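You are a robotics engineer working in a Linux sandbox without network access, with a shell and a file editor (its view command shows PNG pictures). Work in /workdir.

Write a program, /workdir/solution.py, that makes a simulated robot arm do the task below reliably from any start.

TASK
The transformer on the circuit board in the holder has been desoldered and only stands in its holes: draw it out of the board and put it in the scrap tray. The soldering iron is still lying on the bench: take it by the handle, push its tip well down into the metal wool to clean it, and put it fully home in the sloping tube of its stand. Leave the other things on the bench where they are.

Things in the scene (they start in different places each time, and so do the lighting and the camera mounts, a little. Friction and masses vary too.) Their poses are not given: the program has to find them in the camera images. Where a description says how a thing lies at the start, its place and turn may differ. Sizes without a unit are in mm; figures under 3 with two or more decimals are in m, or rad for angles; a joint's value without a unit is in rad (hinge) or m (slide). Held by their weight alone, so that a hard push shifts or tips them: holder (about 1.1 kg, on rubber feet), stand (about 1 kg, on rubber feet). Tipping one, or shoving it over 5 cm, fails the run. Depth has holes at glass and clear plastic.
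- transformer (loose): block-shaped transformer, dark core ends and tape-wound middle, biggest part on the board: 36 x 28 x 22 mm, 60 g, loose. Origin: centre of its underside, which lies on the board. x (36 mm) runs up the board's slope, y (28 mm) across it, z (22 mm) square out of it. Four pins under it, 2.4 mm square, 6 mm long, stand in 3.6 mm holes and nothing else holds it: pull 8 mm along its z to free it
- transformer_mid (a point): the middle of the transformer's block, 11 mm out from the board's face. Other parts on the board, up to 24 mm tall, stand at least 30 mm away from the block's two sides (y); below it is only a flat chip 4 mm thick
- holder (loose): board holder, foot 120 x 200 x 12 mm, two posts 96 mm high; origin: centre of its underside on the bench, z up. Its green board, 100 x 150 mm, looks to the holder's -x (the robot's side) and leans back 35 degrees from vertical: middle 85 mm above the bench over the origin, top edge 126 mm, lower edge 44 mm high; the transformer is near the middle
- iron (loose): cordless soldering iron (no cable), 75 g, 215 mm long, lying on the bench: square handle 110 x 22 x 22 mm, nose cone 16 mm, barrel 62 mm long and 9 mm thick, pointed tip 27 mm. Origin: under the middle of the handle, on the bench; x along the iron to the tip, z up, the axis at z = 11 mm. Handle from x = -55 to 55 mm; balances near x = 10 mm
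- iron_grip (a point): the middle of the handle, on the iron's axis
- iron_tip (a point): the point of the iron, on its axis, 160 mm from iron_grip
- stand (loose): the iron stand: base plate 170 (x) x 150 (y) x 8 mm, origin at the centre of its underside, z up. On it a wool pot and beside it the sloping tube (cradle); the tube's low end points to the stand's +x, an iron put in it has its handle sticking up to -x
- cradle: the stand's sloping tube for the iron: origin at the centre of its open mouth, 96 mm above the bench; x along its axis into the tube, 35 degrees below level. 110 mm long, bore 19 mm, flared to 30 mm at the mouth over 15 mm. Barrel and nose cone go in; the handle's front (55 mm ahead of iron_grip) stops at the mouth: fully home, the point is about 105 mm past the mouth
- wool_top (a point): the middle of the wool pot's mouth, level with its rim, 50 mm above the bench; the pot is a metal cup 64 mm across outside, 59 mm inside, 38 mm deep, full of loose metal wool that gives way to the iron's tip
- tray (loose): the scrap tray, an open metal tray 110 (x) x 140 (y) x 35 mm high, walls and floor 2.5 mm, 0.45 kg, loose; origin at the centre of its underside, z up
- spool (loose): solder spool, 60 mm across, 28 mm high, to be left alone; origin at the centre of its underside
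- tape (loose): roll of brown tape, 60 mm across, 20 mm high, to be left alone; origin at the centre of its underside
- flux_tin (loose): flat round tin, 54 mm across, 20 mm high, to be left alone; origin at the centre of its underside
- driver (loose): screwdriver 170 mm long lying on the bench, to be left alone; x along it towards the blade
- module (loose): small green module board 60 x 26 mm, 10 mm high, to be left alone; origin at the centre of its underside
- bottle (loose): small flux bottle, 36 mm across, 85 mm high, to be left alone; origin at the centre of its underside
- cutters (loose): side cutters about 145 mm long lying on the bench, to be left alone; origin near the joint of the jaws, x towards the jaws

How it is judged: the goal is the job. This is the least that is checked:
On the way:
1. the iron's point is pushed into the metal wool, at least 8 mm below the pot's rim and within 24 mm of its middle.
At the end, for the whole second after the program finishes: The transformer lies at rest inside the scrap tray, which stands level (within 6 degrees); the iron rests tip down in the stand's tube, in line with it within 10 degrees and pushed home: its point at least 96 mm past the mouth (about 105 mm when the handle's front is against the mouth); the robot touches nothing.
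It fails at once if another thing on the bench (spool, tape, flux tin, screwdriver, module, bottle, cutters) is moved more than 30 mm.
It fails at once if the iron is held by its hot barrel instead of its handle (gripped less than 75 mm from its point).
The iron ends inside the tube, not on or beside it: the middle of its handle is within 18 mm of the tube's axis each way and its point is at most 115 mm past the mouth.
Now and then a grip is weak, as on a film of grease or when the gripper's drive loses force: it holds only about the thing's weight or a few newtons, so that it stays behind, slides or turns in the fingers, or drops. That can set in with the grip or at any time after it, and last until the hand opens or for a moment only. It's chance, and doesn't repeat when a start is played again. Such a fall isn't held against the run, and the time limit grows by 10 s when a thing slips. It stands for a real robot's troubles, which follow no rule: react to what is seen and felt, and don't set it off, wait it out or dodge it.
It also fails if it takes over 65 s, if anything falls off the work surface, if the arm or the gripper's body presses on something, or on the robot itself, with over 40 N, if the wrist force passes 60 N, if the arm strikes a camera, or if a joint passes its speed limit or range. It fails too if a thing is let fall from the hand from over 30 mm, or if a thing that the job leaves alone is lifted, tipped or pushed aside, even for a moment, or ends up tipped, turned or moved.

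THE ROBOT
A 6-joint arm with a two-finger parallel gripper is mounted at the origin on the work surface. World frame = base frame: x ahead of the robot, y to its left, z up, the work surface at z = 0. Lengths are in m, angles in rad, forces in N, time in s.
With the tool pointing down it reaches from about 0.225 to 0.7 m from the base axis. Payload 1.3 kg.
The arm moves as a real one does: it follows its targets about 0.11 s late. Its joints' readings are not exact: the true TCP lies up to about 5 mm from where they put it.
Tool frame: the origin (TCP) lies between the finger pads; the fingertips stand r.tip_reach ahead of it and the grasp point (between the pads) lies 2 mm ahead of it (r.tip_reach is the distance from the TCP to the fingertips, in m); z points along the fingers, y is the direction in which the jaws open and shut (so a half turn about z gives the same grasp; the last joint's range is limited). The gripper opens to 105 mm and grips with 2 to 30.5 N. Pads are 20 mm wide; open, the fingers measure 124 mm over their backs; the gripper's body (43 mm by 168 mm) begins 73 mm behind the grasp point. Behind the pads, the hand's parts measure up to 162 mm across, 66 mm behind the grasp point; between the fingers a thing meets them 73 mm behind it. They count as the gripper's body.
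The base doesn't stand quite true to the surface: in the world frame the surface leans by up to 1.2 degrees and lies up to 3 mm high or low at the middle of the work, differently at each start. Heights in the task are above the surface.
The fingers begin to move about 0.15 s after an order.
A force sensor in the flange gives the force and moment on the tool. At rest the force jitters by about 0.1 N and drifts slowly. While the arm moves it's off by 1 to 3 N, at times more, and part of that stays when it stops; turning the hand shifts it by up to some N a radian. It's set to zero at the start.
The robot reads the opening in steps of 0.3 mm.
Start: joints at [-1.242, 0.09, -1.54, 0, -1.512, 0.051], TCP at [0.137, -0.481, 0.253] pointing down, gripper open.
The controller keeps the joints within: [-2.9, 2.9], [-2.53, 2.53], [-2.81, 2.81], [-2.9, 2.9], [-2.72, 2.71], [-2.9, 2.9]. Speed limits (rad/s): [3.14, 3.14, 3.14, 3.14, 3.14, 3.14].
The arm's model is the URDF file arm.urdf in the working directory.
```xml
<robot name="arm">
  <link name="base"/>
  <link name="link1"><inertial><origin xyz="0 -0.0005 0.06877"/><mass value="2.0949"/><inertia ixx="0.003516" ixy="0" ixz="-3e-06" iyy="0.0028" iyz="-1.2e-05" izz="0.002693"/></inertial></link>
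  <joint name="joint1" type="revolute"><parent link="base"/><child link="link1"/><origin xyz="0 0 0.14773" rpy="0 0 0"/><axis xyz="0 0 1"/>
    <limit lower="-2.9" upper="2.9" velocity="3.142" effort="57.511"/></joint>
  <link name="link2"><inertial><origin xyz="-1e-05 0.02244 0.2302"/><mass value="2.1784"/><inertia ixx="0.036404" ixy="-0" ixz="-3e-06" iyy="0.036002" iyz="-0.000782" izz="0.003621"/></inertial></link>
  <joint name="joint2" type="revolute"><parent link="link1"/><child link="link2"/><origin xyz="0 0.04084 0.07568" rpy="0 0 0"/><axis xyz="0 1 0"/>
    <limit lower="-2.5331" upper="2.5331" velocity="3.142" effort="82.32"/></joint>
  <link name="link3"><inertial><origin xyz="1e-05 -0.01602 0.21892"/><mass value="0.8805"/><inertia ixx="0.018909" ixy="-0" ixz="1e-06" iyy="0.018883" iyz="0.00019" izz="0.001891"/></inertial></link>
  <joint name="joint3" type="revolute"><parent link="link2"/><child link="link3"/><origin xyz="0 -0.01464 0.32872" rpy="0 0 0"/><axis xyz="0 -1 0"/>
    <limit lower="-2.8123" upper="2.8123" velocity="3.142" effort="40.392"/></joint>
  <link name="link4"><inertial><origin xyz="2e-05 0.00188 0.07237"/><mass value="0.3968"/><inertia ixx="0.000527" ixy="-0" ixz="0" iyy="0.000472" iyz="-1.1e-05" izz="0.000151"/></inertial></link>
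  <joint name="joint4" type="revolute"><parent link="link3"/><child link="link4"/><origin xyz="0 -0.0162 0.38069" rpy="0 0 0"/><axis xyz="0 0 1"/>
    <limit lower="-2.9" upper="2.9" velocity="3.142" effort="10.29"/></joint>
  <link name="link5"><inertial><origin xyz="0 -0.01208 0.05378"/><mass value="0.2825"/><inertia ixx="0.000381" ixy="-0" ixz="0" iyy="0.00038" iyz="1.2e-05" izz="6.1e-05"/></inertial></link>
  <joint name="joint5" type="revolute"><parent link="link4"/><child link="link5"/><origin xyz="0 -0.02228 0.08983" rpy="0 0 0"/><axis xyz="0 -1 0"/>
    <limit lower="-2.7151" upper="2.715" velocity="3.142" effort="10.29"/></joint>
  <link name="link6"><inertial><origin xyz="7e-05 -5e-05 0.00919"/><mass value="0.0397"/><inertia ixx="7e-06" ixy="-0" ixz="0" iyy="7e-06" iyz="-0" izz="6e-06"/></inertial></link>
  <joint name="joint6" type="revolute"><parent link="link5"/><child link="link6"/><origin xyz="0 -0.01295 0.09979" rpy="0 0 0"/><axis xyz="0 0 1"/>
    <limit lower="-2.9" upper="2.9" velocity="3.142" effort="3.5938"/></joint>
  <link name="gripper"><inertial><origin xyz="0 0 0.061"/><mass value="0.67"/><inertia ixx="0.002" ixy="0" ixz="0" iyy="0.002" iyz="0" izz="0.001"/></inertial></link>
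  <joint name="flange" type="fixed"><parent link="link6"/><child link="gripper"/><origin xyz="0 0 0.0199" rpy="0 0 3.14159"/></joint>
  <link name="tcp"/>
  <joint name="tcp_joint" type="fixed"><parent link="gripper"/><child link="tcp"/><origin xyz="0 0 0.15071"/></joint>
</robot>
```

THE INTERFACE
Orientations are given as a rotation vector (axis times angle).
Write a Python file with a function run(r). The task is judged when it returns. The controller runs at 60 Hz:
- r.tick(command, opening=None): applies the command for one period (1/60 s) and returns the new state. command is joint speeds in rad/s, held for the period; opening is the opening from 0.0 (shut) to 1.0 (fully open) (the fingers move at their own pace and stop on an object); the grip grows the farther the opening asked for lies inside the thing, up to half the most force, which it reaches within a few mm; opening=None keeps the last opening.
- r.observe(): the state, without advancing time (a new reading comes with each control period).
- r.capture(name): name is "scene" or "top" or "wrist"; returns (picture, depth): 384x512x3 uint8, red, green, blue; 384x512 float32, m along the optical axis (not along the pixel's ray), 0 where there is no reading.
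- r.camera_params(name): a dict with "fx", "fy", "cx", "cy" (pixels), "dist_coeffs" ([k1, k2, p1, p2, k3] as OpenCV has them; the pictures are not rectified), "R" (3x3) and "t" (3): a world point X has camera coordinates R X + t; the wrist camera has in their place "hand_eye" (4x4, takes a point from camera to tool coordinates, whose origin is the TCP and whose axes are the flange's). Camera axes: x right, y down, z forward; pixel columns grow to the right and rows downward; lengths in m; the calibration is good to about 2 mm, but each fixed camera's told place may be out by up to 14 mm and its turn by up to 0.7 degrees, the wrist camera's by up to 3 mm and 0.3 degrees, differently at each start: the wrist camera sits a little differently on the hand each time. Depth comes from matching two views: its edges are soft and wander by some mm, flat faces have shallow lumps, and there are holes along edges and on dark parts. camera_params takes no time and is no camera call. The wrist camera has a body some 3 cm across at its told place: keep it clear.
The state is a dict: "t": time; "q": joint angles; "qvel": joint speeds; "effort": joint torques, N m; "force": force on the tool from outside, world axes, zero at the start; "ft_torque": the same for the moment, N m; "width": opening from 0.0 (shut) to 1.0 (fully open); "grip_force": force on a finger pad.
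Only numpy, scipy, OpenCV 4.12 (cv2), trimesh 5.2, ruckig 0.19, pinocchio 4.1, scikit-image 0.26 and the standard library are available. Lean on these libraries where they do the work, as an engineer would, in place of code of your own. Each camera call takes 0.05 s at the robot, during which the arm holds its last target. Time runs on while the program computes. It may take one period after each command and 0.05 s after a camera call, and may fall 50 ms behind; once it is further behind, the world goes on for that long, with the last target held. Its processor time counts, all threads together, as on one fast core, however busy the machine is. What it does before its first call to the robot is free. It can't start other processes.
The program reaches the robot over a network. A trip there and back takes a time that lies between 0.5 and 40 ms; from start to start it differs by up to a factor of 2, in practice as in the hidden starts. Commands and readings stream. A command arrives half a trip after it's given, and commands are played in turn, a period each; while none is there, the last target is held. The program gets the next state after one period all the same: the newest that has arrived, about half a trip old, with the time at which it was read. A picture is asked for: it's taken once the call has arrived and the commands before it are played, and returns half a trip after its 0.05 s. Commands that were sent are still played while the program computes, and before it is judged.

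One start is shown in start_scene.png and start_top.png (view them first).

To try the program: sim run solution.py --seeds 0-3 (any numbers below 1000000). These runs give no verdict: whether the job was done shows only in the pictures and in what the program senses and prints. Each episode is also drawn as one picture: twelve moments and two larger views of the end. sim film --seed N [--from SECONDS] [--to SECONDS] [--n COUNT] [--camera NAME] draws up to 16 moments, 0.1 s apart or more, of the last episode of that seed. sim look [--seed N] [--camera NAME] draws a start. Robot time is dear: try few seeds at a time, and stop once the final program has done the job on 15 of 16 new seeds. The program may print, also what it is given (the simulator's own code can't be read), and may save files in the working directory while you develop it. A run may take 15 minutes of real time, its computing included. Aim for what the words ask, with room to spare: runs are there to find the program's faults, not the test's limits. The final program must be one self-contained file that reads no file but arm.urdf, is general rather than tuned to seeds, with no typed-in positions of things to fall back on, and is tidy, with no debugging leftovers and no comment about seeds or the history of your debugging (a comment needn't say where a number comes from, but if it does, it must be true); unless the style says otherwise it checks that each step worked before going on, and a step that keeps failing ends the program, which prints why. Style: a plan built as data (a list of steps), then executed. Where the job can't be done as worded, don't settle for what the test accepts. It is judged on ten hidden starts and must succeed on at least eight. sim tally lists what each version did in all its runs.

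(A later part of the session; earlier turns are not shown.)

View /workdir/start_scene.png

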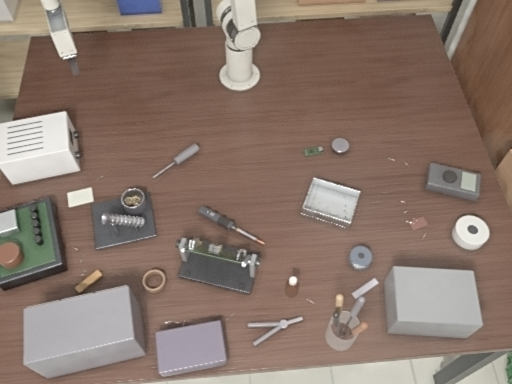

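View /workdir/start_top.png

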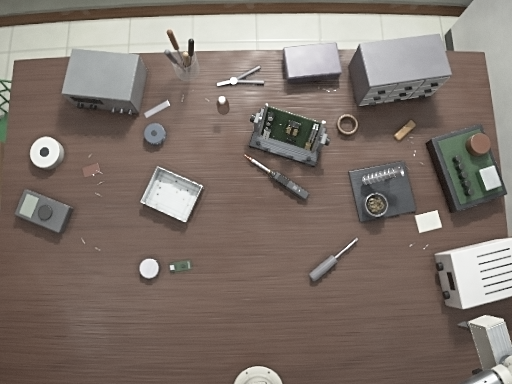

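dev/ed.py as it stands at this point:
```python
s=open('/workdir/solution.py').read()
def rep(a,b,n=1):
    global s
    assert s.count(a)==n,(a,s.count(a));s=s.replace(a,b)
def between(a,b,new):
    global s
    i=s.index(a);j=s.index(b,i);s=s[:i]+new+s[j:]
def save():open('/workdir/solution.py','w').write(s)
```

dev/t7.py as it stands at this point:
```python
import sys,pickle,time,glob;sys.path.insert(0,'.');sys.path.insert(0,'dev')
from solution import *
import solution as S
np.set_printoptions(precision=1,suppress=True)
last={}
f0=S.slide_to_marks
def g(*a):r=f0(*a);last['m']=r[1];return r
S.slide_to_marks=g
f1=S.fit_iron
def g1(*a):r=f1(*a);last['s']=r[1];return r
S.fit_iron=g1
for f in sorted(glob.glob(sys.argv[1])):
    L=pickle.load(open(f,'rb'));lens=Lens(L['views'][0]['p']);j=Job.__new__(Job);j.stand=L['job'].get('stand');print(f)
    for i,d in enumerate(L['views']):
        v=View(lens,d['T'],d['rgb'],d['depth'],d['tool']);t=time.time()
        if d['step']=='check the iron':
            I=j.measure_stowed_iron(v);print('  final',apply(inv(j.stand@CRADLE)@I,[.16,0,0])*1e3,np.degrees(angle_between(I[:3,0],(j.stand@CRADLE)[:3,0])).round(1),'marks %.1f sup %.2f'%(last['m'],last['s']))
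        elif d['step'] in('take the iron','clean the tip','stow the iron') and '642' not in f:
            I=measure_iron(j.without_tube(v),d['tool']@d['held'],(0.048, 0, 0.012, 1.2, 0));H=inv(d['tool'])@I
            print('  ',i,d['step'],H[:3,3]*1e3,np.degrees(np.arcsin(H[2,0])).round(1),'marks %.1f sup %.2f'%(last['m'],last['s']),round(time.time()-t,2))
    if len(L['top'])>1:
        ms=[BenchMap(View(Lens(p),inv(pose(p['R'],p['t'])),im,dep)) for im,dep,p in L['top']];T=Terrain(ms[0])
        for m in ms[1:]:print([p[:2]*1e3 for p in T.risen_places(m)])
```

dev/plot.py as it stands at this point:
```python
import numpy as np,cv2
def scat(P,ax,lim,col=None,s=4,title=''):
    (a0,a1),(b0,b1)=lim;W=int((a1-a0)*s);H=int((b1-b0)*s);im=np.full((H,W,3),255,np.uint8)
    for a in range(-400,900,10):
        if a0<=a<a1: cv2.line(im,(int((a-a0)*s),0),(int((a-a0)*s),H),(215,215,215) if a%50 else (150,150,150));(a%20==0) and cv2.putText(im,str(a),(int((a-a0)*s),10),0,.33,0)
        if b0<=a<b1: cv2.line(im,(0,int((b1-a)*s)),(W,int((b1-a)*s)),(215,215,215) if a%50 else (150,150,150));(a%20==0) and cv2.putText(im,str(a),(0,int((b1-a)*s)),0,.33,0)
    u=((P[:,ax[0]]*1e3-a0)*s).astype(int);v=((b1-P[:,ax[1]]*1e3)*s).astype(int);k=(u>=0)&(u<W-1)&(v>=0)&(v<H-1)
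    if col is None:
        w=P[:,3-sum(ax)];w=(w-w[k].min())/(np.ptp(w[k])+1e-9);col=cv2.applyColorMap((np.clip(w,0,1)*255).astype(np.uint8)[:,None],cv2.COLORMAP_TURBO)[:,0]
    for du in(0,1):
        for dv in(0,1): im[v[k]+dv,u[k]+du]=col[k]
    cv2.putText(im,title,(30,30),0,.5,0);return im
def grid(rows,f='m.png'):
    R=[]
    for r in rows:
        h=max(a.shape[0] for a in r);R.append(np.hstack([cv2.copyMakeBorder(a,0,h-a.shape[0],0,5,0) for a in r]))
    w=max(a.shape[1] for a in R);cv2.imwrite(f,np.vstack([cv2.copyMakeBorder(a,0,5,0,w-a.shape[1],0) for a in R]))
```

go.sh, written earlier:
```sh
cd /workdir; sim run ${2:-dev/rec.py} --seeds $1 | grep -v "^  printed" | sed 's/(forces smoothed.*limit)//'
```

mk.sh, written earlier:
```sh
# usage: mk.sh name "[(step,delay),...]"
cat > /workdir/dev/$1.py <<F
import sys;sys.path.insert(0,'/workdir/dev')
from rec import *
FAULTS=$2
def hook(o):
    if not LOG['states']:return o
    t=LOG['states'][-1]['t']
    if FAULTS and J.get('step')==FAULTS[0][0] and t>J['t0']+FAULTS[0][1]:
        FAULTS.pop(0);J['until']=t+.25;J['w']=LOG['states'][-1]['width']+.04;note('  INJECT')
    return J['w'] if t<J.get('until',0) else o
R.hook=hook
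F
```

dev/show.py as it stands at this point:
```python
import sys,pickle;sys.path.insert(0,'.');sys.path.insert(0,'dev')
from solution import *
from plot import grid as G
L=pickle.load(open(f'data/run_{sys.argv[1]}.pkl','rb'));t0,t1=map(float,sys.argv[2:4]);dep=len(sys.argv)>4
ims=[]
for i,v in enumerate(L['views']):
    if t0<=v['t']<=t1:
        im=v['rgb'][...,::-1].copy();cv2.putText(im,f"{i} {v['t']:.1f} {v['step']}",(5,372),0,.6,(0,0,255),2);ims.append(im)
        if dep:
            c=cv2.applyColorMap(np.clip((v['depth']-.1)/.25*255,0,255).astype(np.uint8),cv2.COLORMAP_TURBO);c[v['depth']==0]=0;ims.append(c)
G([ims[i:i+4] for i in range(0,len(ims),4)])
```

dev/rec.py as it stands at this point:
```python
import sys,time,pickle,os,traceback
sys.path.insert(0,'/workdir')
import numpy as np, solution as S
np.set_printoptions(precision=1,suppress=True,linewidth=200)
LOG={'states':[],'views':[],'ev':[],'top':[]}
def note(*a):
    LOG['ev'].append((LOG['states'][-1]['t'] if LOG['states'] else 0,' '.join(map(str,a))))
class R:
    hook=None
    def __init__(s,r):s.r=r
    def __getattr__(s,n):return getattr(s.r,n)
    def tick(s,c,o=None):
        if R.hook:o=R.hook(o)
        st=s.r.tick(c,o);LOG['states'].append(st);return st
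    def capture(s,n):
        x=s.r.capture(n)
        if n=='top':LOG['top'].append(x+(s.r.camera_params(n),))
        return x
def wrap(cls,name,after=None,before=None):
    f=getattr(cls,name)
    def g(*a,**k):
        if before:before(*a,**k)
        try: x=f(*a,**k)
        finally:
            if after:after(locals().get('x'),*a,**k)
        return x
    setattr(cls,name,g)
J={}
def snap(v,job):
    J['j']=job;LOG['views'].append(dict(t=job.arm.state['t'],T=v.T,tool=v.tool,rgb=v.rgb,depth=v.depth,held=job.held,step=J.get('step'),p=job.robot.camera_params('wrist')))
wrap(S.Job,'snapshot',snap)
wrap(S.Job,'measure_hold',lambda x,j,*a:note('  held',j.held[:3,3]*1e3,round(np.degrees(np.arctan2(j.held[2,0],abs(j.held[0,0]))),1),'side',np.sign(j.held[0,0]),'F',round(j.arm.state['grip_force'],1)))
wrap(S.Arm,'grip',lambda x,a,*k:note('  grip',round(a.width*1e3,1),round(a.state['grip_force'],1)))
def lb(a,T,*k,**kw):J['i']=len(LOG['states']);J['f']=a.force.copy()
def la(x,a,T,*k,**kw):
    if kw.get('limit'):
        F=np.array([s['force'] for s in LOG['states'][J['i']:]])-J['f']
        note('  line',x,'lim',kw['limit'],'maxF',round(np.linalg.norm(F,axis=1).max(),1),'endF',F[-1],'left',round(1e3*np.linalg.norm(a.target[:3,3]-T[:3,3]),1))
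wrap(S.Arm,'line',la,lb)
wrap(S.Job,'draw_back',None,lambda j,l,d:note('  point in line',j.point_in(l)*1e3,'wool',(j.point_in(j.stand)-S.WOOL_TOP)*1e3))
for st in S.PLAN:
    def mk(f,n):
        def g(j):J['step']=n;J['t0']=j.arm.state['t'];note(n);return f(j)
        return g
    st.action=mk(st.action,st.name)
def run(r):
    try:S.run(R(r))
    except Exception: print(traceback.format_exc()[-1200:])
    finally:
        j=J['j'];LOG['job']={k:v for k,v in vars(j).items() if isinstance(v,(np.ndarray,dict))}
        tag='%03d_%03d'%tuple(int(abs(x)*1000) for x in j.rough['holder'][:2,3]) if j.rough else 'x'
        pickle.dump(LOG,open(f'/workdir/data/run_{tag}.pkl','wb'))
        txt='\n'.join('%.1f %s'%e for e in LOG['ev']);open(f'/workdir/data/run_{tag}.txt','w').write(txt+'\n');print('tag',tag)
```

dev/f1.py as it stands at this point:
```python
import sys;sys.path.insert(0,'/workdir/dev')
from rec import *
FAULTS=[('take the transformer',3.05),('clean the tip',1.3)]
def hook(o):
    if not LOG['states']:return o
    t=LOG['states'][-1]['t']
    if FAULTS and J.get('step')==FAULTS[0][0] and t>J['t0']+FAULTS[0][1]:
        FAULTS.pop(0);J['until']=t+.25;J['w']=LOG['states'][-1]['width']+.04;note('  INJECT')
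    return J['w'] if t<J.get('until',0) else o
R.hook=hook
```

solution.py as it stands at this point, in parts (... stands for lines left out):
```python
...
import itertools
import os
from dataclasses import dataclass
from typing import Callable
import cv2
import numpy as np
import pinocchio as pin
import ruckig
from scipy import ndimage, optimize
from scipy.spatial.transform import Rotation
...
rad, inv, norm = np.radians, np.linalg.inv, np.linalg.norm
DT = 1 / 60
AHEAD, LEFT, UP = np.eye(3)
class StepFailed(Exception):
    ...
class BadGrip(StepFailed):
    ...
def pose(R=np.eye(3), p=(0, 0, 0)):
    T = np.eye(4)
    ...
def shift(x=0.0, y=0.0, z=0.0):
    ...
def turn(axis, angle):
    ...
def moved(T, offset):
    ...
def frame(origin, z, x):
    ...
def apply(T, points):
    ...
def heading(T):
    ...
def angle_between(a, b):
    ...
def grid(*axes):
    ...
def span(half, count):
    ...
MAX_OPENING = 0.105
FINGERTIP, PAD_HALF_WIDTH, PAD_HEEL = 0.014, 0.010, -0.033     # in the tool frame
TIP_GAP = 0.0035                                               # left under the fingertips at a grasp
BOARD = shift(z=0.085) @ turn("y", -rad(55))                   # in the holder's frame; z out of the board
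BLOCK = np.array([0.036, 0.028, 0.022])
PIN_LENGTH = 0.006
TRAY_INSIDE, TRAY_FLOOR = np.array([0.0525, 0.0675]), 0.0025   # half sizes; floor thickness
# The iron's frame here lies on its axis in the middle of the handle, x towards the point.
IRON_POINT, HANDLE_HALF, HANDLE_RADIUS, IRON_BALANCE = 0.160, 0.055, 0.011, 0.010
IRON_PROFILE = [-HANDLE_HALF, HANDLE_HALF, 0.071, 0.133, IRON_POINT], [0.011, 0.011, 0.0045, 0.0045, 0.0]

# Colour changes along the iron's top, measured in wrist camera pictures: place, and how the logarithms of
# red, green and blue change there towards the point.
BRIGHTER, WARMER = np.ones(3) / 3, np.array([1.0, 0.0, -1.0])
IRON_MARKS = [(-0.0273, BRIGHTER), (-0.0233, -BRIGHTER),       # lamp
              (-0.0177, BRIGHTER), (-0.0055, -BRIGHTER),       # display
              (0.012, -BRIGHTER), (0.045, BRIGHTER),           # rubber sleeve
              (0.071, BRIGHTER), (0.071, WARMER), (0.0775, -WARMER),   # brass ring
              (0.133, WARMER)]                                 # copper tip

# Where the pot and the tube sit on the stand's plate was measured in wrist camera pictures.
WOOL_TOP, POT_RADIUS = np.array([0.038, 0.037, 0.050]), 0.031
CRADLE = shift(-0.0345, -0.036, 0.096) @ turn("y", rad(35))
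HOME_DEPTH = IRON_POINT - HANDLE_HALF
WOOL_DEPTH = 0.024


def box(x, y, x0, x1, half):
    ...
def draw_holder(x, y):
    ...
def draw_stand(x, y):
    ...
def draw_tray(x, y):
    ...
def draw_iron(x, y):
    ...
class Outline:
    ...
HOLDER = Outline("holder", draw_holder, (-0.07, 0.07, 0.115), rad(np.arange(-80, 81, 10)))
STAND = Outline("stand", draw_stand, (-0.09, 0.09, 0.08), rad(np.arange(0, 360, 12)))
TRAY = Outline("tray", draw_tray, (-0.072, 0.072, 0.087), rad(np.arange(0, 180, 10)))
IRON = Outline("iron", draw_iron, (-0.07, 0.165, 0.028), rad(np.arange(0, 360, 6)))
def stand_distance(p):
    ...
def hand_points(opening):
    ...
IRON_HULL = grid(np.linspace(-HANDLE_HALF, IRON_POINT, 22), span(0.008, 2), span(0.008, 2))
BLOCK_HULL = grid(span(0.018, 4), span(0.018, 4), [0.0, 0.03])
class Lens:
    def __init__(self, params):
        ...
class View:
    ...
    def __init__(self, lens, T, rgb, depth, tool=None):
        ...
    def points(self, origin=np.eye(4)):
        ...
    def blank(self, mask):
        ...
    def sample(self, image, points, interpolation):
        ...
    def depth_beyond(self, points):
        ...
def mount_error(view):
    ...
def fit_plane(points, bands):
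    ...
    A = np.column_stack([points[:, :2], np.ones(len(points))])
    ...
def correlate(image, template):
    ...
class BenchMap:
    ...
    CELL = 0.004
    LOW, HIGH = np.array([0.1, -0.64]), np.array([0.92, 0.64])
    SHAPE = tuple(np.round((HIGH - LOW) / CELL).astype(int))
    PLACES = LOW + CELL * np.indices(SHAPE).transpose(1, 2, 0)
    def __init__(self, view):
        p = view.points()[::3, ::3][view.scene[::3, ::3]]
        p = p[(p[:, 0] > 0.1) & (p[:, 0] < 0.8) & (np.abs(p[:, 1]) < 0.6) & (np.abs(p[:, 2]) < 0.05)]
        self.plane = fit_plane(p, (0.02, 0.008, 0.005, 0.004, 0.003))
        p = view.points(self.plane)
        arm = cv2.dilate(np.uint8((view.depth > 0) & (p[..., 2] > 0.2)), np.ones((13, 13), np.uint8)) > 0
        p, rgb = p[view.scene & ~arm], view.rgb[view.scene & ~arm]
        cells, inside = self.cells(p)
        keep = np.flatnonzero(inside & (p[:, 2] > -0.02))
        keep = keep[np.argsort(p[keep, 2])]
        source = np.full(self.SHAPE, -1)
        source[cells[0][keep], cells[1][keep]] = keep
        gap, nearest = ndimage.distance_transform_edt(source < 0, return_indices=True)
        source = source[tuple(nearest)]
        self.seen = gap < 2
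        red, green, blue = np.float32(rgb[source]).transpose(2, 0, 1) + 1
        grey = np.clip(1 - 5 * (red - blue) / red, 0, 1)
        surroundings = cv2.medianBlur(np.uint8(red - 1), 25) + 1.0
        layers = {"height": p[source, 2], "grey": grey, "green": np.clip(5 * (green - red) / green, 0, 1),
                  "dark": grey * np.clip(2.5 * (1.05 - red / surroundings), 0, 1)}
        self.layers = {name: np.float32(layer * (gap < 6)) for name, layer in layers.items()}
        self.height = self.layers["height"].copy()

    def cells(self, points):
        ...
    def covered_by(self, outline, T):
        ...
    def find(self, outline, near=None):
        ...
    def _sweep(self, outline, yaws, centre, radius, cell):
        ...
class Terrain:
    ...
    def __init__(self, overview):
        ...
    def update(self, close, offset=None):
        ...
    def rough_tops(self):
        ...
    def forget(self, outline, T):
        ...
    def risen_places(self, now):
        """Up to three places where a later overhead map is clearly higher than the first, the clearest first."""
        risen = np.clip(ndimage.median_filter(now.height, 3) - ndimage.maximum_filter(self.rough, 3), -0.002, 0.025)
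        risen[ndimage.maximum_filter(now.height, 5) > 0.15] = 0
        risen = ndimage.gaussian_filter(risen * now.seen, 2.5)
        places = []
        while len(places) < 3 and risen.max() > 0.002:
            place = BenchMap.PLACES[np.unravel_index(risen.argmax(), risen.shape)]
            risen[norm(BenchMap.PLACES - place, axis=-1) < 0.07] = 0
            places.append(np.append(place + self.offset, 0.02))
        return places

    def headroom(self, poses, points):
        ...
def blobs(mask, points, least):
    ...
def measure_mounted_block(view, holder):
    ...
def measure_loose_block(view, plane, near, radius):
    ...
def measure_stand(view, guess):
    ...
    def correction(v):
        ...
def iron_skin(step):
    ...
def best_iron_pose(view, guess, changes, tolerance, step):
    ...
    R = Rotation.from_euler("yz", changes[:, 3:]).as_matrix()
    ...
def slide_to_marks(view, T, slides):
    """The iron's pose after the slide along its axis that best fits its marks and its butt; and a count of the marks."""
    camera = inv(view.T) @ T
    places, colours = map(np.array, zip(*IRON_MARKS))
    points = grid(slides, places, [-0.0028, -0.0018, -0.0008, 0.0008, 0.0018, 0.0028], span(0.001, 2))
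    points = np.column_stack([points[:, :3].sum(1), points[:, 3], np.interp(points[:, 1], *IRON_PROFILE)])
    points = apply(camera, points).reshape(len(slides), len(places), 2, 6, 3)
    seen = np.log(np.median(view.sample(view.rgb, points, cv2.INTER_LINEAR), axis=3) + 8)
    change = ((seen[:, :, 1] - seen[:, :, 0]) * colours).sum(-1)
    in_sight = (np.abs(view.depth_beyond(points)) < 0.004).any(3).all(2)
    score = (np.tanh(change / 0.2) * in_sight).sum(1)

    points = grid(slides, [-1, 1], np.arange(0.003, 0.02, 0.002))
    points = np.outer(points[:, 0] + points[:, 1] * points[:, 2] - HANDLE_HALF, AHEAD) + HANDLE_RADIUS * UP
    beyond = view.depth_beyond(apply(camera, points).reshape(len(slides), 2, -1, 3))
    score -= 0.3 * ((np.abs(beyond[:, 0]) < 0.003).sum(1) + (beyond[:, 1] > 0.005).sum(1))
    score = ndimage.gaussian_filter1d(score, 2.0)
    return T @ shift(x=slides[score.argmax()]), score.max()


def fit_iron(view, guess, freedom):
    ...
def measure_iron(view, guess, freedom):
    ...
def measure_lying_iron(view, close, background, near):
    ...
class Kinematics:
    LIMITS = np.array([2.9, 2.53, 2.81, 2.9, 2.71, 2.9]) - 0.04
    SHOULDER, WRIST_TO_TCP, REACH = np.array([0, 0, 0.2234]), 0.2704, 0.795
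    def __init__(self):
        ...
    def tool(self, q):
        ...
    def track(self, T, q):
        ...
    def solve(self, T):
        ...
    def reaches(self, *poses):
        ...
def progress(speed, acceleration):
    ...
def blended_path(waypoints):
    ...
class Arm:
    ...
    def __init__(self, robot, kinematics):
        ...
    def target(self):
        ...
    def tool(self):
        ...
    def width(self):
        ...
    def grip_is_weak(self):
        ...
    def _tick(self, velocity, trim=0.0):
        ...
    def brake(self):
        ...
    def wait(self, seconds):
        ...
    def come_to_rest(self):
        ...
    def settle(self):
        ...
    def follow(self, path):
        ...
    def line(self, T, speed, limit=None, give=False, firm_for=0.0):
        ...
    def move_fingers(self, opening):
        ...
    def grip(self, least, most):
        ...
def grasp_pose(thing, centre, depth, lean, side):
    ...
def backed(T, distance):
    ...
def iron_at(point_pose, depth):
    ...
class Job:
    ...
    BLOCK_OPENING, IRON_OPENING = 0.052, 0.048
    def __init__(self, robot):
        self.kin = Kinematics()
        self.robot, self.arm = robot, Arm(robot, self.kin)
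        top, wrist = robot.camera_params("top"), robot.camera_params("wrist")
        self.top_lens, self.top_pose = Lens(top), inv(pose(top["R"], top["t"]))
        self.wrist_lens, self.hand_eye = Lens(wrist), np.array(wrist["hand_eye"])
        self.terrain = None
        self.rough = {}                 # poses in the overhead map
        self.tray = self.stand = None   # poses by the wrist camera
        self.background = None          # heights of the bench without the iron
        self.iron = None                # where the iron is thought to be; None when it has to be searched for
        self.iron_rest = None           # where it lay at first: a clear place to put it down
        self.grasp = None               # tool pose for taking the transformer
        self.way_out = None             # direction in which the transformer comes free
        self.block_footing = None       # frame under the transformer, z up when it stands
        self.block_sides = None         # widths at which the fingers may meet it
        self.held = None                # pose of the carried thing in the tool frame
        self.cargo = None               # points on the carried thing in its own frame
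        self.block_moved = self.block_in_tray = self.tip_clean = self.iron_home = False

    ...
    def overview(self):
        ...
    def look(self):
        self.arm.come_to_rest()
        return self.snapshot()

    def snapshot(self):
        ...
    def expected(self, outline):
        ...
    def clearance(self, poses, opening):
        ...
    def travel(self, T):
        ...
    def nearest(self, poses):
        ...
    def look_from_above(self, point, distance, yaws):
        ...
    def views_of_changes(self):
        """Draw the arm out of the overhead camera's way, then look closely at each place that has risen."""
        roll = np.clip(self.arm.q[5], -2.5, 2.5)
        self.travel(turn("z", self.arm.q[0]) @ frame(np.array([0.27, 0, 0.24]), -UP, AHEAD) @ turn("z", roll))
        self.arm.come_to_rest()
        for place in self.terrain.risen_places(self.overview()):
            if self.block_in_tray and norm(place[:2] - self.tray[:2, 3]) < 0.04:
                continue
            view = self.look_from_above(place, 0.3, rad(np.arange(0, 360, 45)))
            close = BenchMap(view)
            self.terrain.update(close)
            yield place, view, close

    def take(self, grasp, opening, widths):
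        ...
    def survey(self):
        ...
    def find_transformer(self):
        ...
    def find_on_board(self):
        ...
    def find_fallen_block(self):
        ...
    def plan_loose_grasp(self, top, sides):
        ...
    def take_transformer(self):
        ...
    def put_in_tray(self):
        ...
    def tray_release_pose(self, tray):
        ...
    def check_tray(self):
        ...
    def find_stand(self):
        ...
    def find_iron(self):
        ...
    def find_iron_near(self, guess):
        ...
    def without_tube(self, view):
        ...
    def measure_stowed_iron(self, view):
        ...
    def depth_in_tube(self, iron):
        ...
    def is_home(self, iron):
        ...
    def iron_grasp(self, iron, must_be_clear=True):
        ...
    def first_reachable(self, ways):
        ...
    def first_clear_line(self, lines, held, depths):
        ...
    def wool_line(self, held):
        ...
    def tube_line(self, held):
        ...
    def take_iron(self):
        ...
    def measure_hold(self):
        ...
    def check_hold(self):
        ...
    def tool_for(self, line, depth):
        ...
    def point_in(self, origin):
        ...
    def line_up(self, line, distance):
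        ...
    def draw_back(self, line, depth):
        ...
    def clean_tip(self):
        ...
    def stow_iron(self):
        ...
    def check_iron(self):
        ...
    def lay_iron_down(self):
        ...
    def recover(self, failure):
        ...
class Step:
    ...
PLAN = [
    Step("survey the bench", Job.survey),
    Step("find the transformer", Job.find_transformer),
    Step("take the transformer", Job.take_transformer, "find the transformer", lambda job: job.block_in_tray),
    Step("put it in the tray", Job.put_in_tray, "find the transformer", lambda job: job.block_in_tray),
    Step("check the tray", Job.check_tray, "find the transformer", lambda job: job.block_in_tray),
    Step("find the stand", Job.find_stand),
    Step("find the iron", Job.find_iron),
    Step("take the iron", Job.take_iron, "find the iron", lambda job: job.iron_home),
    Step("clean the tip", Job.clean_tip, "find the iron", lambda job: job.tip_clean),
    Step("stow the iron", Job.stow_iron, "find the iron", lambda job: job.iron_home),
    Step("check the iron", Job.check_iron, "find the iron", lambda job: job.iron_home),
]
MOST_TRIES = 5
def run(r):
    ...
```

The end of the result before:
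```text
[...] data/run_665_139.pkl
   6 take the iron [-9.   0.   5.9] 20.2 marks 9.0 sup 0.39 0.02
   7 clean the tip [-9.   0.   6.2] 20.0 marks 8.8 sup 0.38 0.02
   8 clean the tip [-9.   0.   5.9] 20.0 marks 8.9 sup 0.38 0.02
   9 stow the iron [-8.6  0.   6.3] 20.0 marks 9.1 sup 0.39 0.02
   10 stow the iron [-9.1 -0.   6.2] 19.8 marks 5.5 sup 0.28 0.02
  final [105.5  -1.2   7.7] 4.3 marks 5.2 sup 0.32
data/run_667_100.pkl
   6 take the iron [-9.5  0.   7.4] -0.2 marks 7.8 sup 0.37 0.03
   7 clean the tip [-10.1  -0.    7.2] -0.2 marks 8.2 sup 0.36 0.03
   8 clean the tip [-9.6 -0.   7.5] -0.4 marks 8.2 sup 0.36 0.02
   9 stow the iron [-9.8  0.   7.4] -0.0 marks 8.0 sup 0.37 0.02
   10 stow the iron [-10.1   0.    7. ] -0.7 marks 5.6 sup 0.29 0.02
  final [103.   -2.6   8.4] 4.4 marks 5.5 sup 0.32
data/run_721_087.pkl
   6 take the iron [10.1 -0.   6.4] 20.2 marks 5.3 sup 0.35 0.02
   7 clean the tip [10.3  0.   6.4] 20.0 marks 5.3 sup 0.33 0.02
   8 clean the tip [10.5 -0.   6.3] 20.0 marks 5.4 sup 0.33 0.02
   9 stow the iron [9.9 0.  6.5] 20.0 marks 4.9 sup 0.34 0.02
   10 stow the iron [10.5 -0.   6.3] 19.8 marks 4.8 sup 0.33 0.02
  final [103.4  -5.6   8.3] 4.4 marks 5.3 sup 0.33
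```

```bash
cd /workdir; python3 - <<'E'
import sys;sys.path.insert(0,'dev')
from ed import *
between('IRON_MARKS = [','\n# Where the pot','''IRON_MARKS = [(-0.0273, BRIGHTER), (-0.0233, -BRIGHTER),               # lamp
              (-0.0177, BRIGHTER), (-0.0055, -BRIGHTER),               # display
              (0.012, -BRIGHTER), (0.045, BRIGHTER),                   # rubber sleeve
              (0.071, BRIGHTER), (0.071, WARMER), (0.0775, -WARMER),   # brass ring
              (0.133, WARMER)]                                         # copper tip
''')
rep('''    score = (np.tanh(change / 0.2) * in_sight).sum(1)
''','''    edges = np.tanh(change / 0.2) * in_sight
    # The lamp and the display are on one face only, so each counts only when both of its edges show.
    score = 2 * edges[:, :4].reshape(-1, 2, 2).min(2).clip(0).sum(1) + edges[:, 4:].sum(1)
''')
save()
E
python3 dev/t7.py 'data/run_*.pkl' | cut -c1-90 | grep -v "take\|clean"
cat > dev/t8.py <<'E'
import sys,pickle;sys.path.insert(0,'.');sys.path.insert(0,'dev')
from solution import *
from plot import grid as G
L=pickle.load(open(f'data/run_{sys.argv[1]}.pkl','rb'));rows=[]
for im,dep,p in L['top']:
    m=BenchMap(View(Lens(p),inv(pose(p['R'],p['t'])),im,dep));c=cv2.applyColorMap(np.clip((m.height+.005)/.08*255,0,255).astype(np.uint8),cv2.COLORMAP_TURBO);c[~m.seen]//=3
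    d=cv2.applyColorMap(np.clip((dep-.5)/.8*255,0,255).astype(np.uint8),cv2.COLORMAP_TURBO)
    rows.append([im[...,::-1].copy(),d,cv2.resize(c[::-1,::-1],None,fx=2,fy=2,interpolation=0)])
G(rows)
E
python3 dev/t8.py 638_101
```

View /workdir/m.png

```text
data/run_638_101.pkl
   13 stow the iron [-8.6 -0.   5.4] 20.0 marks 4.9 sup 0.34 0.03
   14 stow the iron [-9.6 -0.   5.4] 19.6 marks 2.0 sup 0.25 0.03
  final [102.7  -5.4   6.5] 3.9 marks 1.8 sup 0.29
[array([100., 216.]), array([404., 132.]), array([ 904., -600.])]
[array([380., 144.]), array([ 432., -404.]), array([348.,  80.])]
data/run_642_101.pkl
data/run_665_139.pkl
   9 stow the iron [-8.6  0.   6.3] 20.0 marks 9.0 sup 0.39 0.02
   10 stow the iron [-9.1 -0.   6.2] 19.8 marks 5.3 sup 0.28 0.02
  final [105.5  -1.2   7.7] 4.3 marks 5.1 sup 0.32
data/run_667_100.pkl
   9 stow the iron [-9.8  0.   7.4] -0.0 marks 8.0 sup 0.37 0.02
   10 stow the iron [-10.1   0.    7. ] -0.7 marks 5.5 sup 0.29 0.02
  final [103.   -2.6   8.4] 4.4 marks 5.5 sup 0.32
data/run_721_087.pkl
   9 stow the iron [9.9 0.  6.5] 20.0 marks 4.8 sup 0.34 0.02
   10 stow the iron [10.   0.   6.2] 19.8 marks 4.7 sup 0.33 0.02
  final [103.4  -5.6   8.3] 4.4 marks 5.3 sup 0.33
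```

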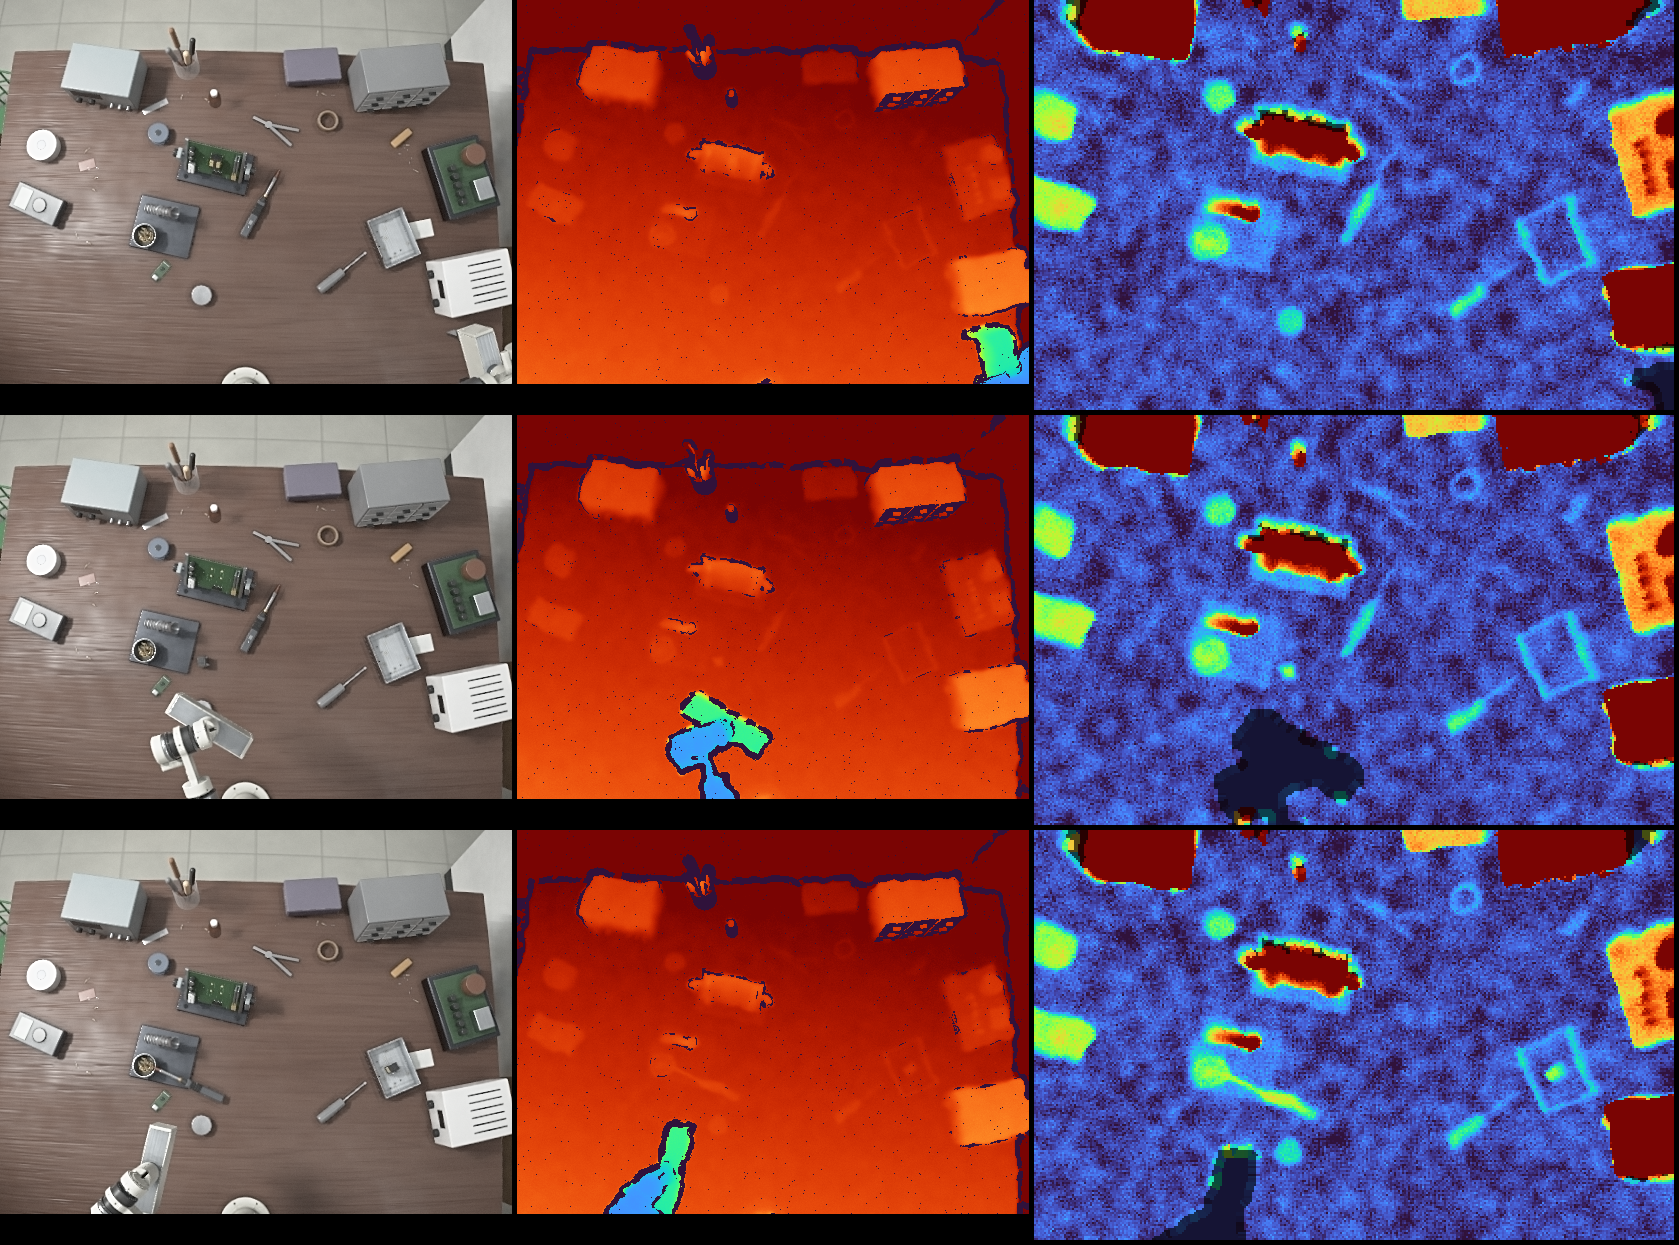

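```bash
cd /workdir; python3 - <<'E'
import sys;sys.path.insert(0,'dev')
from ed import *
rep("np.ones((13, 13), np.uint8)","np.ones((21, 21), np.uint8)")
rep('''        risen = ndimage.gaussian_filter(risen * now.seen, 2.5)
''','''        in_reach = np.abs(norm(BenchMap.PLACES, axis=-1) - 0.5) < 0.3
        risen = ndimage.gaussian_filter(risen * now.seen * in_reach, 2.5)
''')
between('        roll = np.clip(self.arm.q[5]','        self.arm.come_to_rest()\n        for place','''        bearing, roll = self.arm.q[0], np.clip(self.arm.q[5], -2.5, 2.5)
        if self.searched_in_vain:
            bearing -= np.copysign(1.0, bearing)
        self.travel(turn("z", bearing) @ frame(np.array([0.26, 0, 0.24]), -UP, AHEAD) @ turn("z", roll))
''')
rep('''            yield place, view, close
''','''            yield place, view, close
        self.searched_in_vain = True
''')
rep("self.iron_home = False","self.iron_home = self.searched_in_vain = False")
save()
E
cat >> dev/mk.sh <<'E'
E
python3 - <<'E'
s=open('/workdir/dev/rec.py').read()
s=s.replace("wrap(S.Arm,'grip',lambda x,a,*k:note(","wrap(S.Arm,'grip',lambda x,a,*k:J.update(tg=a.state['t']) or note(")
open('/workdir/dev/rec.py','w').write(s)
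s=open('/workdir/dev/mk.sh').read()
s=s.replace("t>J['t0']+FAULTS[0][1]","t>(J['t0'] if 'take' not in J['step'] else J.get('tg',99))+FAULTS[0][1]")
open('/workdir/dev/mk.sh','w').write(s)
E
bash dev/mk.sh f1 "[('take the transformer',.55),('stow the iron',.4)]"; rm data/run_*.txt; bash dev/go.sh 4-6 dev/f1.py; grep -v "line True" data/run_*.txt -h
```

```text
seed 4: ran (51.21 s, 1.03 s of it while the program computed)
  peaks : {'wrist_N': 5.85, 'joint_speed': 0.73}
    5.7 s, take the transformer: the thing slipped out of the fingers
    34.9 s, stow the iron: the thing slipped out of the fingers
    The iron's point is 101 mm past the tube's mouth.
    Done after 49.8 s.
    tag 713_049
seed 5: ran (54.49 s, 1.57 s of it while the program computed)
  peaks : {'wrist_N': 6.75, 'joint_speed': 0.73}
    6.2 s, take the transformer: the thing slipped out of the fingers
    33.1 s, stow the iron: the thing slipped out of the fingers
    The iron's point is 98 mm past the tube's mouth.
    46.9 s, check the iron: the iron is not home in its tube
    48.5 s, take the iron: the iron lies where the fingers cannot get at it
    49.0 s, find the iron: the iron lies where the fingers cannot get at it
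    Done after 53.0 s.
    tag 711_003
seed 6: stopped at 65.00 s: out of time (65.0 s, 2.2 s of it while the program computed)
  peaks : {'wrist_N': 2.59, 'joint_speed': 0.73}
    5.5 s, take the transformer: the thing slipped out of the fingers
    33.1 s, stow the iron: the thing slipped out of the fingers
    38.6 s, find the iron: the iron is nowhere to be seen
    44.2 s, find the iron: the iron is nowhere to be seen
    49.4 s, find the iron: the iron is nowhere to be seen
    54.7 s, find the iron: the iron is nowhere to be seen
    58.4 s, take the iron: the iron lies where the fingers cannot get at it
    60.6 s, take the iron: the iron lies where the fingers cannot get at it
    62.3 s, take the iron: the iron lies where the fingers cannot get at it
    64.1 s, take the iron: the iron lies where the fingers cannot get at it
    tag 671_036
seed 4 drawn, picture: /workdir/pics/film_25_4.png
seed 5 drawn, picture: /workdir/pics/film_25_5.png
seed 6 drawn, picture: /workdir/pics/film_25_6.png
3 run
0.0 survey the bench
0.0 find the transformer
2.2 take the transformer
4.4   grip 28.0 15.2
5.0   INJECT
6.1 find the transformer
9.4 take the transformer
12.2   grip 35.3 15.3
13.6 put it in the tray
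18.6 check the tray
18.8 find the stand
20.8 find the iron
23.3 take the iron
25.7   grip 21.9 15.2
26.4   held [-9.7  0.   5.9] 20.0 side 1.0 F 15.2
26.4 clean the tip
29.5   held [-9.7  0.   6.1] 20.2 side 1.0 F 15.2
31.3   held [-9.7  0.   6.1] 20.0 side 1.0 F 15.2
31.3   point in line [27.7 -0.1  0.7] wool [  8.5  -0.1 -23.7]
32.1 stow the iron
32.5   INJECT
33.7 find the iron
39.1 find the iron
44.6 find the iron
49.7 find the iron
55.0 find the iron
58.3 take the iron
58.8 find the iron
60.5 take the iron
61.6 find the iron
62.2 take the iron
63.4 find the iron
64.0 take the iron
0.0 survey the bench
0.0 find the transformer
2.3 take the transformer
5.1   grip 28.0 15.2
5.6   INJECT
6.8 find the transformer
10.3 take the transformer
13.4   grip 35.6 15.2
14.8 put it in the tray
19.2 check the tray
19.4 find the stand
21.5 find the iron
23.1 take the iron
26.1   grip 21.9 15.2
26.9   held [-9.  -0.   4.7] 19.7 side 1.0 F 15.2
26.9 clean the tip
29.2   held [-9.   0.   4.6] 20.1 side 1.0 F 15.2
31.4   held [-9.1  0.   4.9] 19.7 side 1.0 F 15.2
31.4   point in line [27.5 -0.6  1.8] wool [  9.3  -0.6 -22.9]
32.1 stow the iron
32.6   INJECT
33.7 find the iron
36.9 take the iron
39.8   grip 21.9 15.2
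40.6   held [-10.2  -0.    5.5] 0.2 side 1.0 F 15.2
40.6 stow the iron
42.0   held [-10.2  -0.    5.3] 0.0 side 1.0 F 15.2
45.2   line False lim 3.5 maxF 5.1 endF [-1.3 -2.9  3.9] left 5.1
45.3   held [-10.6  -0.    5.3] 0.2 side 1.0 F 15.3
46.6 check the iron
47.4 find the iron
48.4 take the iron
49.0 find the iron
49.5 find the iron
0.0 survey the bench
0.0 find the transformer
2.4 take the transformer
4.6   grip 28.0 15.2
5.2   INJECT
6.3 find the transformer
9.9 take the transformer
12.6   grip 28.0 15.1
14.0 put it in the tray
18.7 check the tray
18.9 find the stand
21.3 find the iron
24.3 take the iron
26.9   grip 21.9 15.2
27.7   held [-8.9  0.   5.5] 20.2 side 1.0 F 15.2
27.7 clean the tip
30.5   held [-8.9  0.   5.5] 20.0 side 1.0 F 15.2
32.9   held [-8.8  0.   5.3] 20.0 side 1.0 F 15.2
32.9   point in line [26.9 -0.4  0.7] wool [  8.   -0.4 -23. ]
33.7 stow the iron
34.1   INJECT
35.4 find the iron
39.2 take the iron
42.7   grip 21.9 15.2
43.5   held [-9.9 -0.   5.6] 10.3 side 1.0 F 15.2
43.5 stow the iron
44.8   held [-9.9 -0.   5.6] 10.3 side 1.0 F 15.2
48.0   line False lim 3.5 maxF 4.6 endF [-0.1 -3.6  3. ] left 3.3
48.2   held [-9.9 -0.   5.6] 10.5 side 1.0 F 15.2
49.5 check the iron
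```

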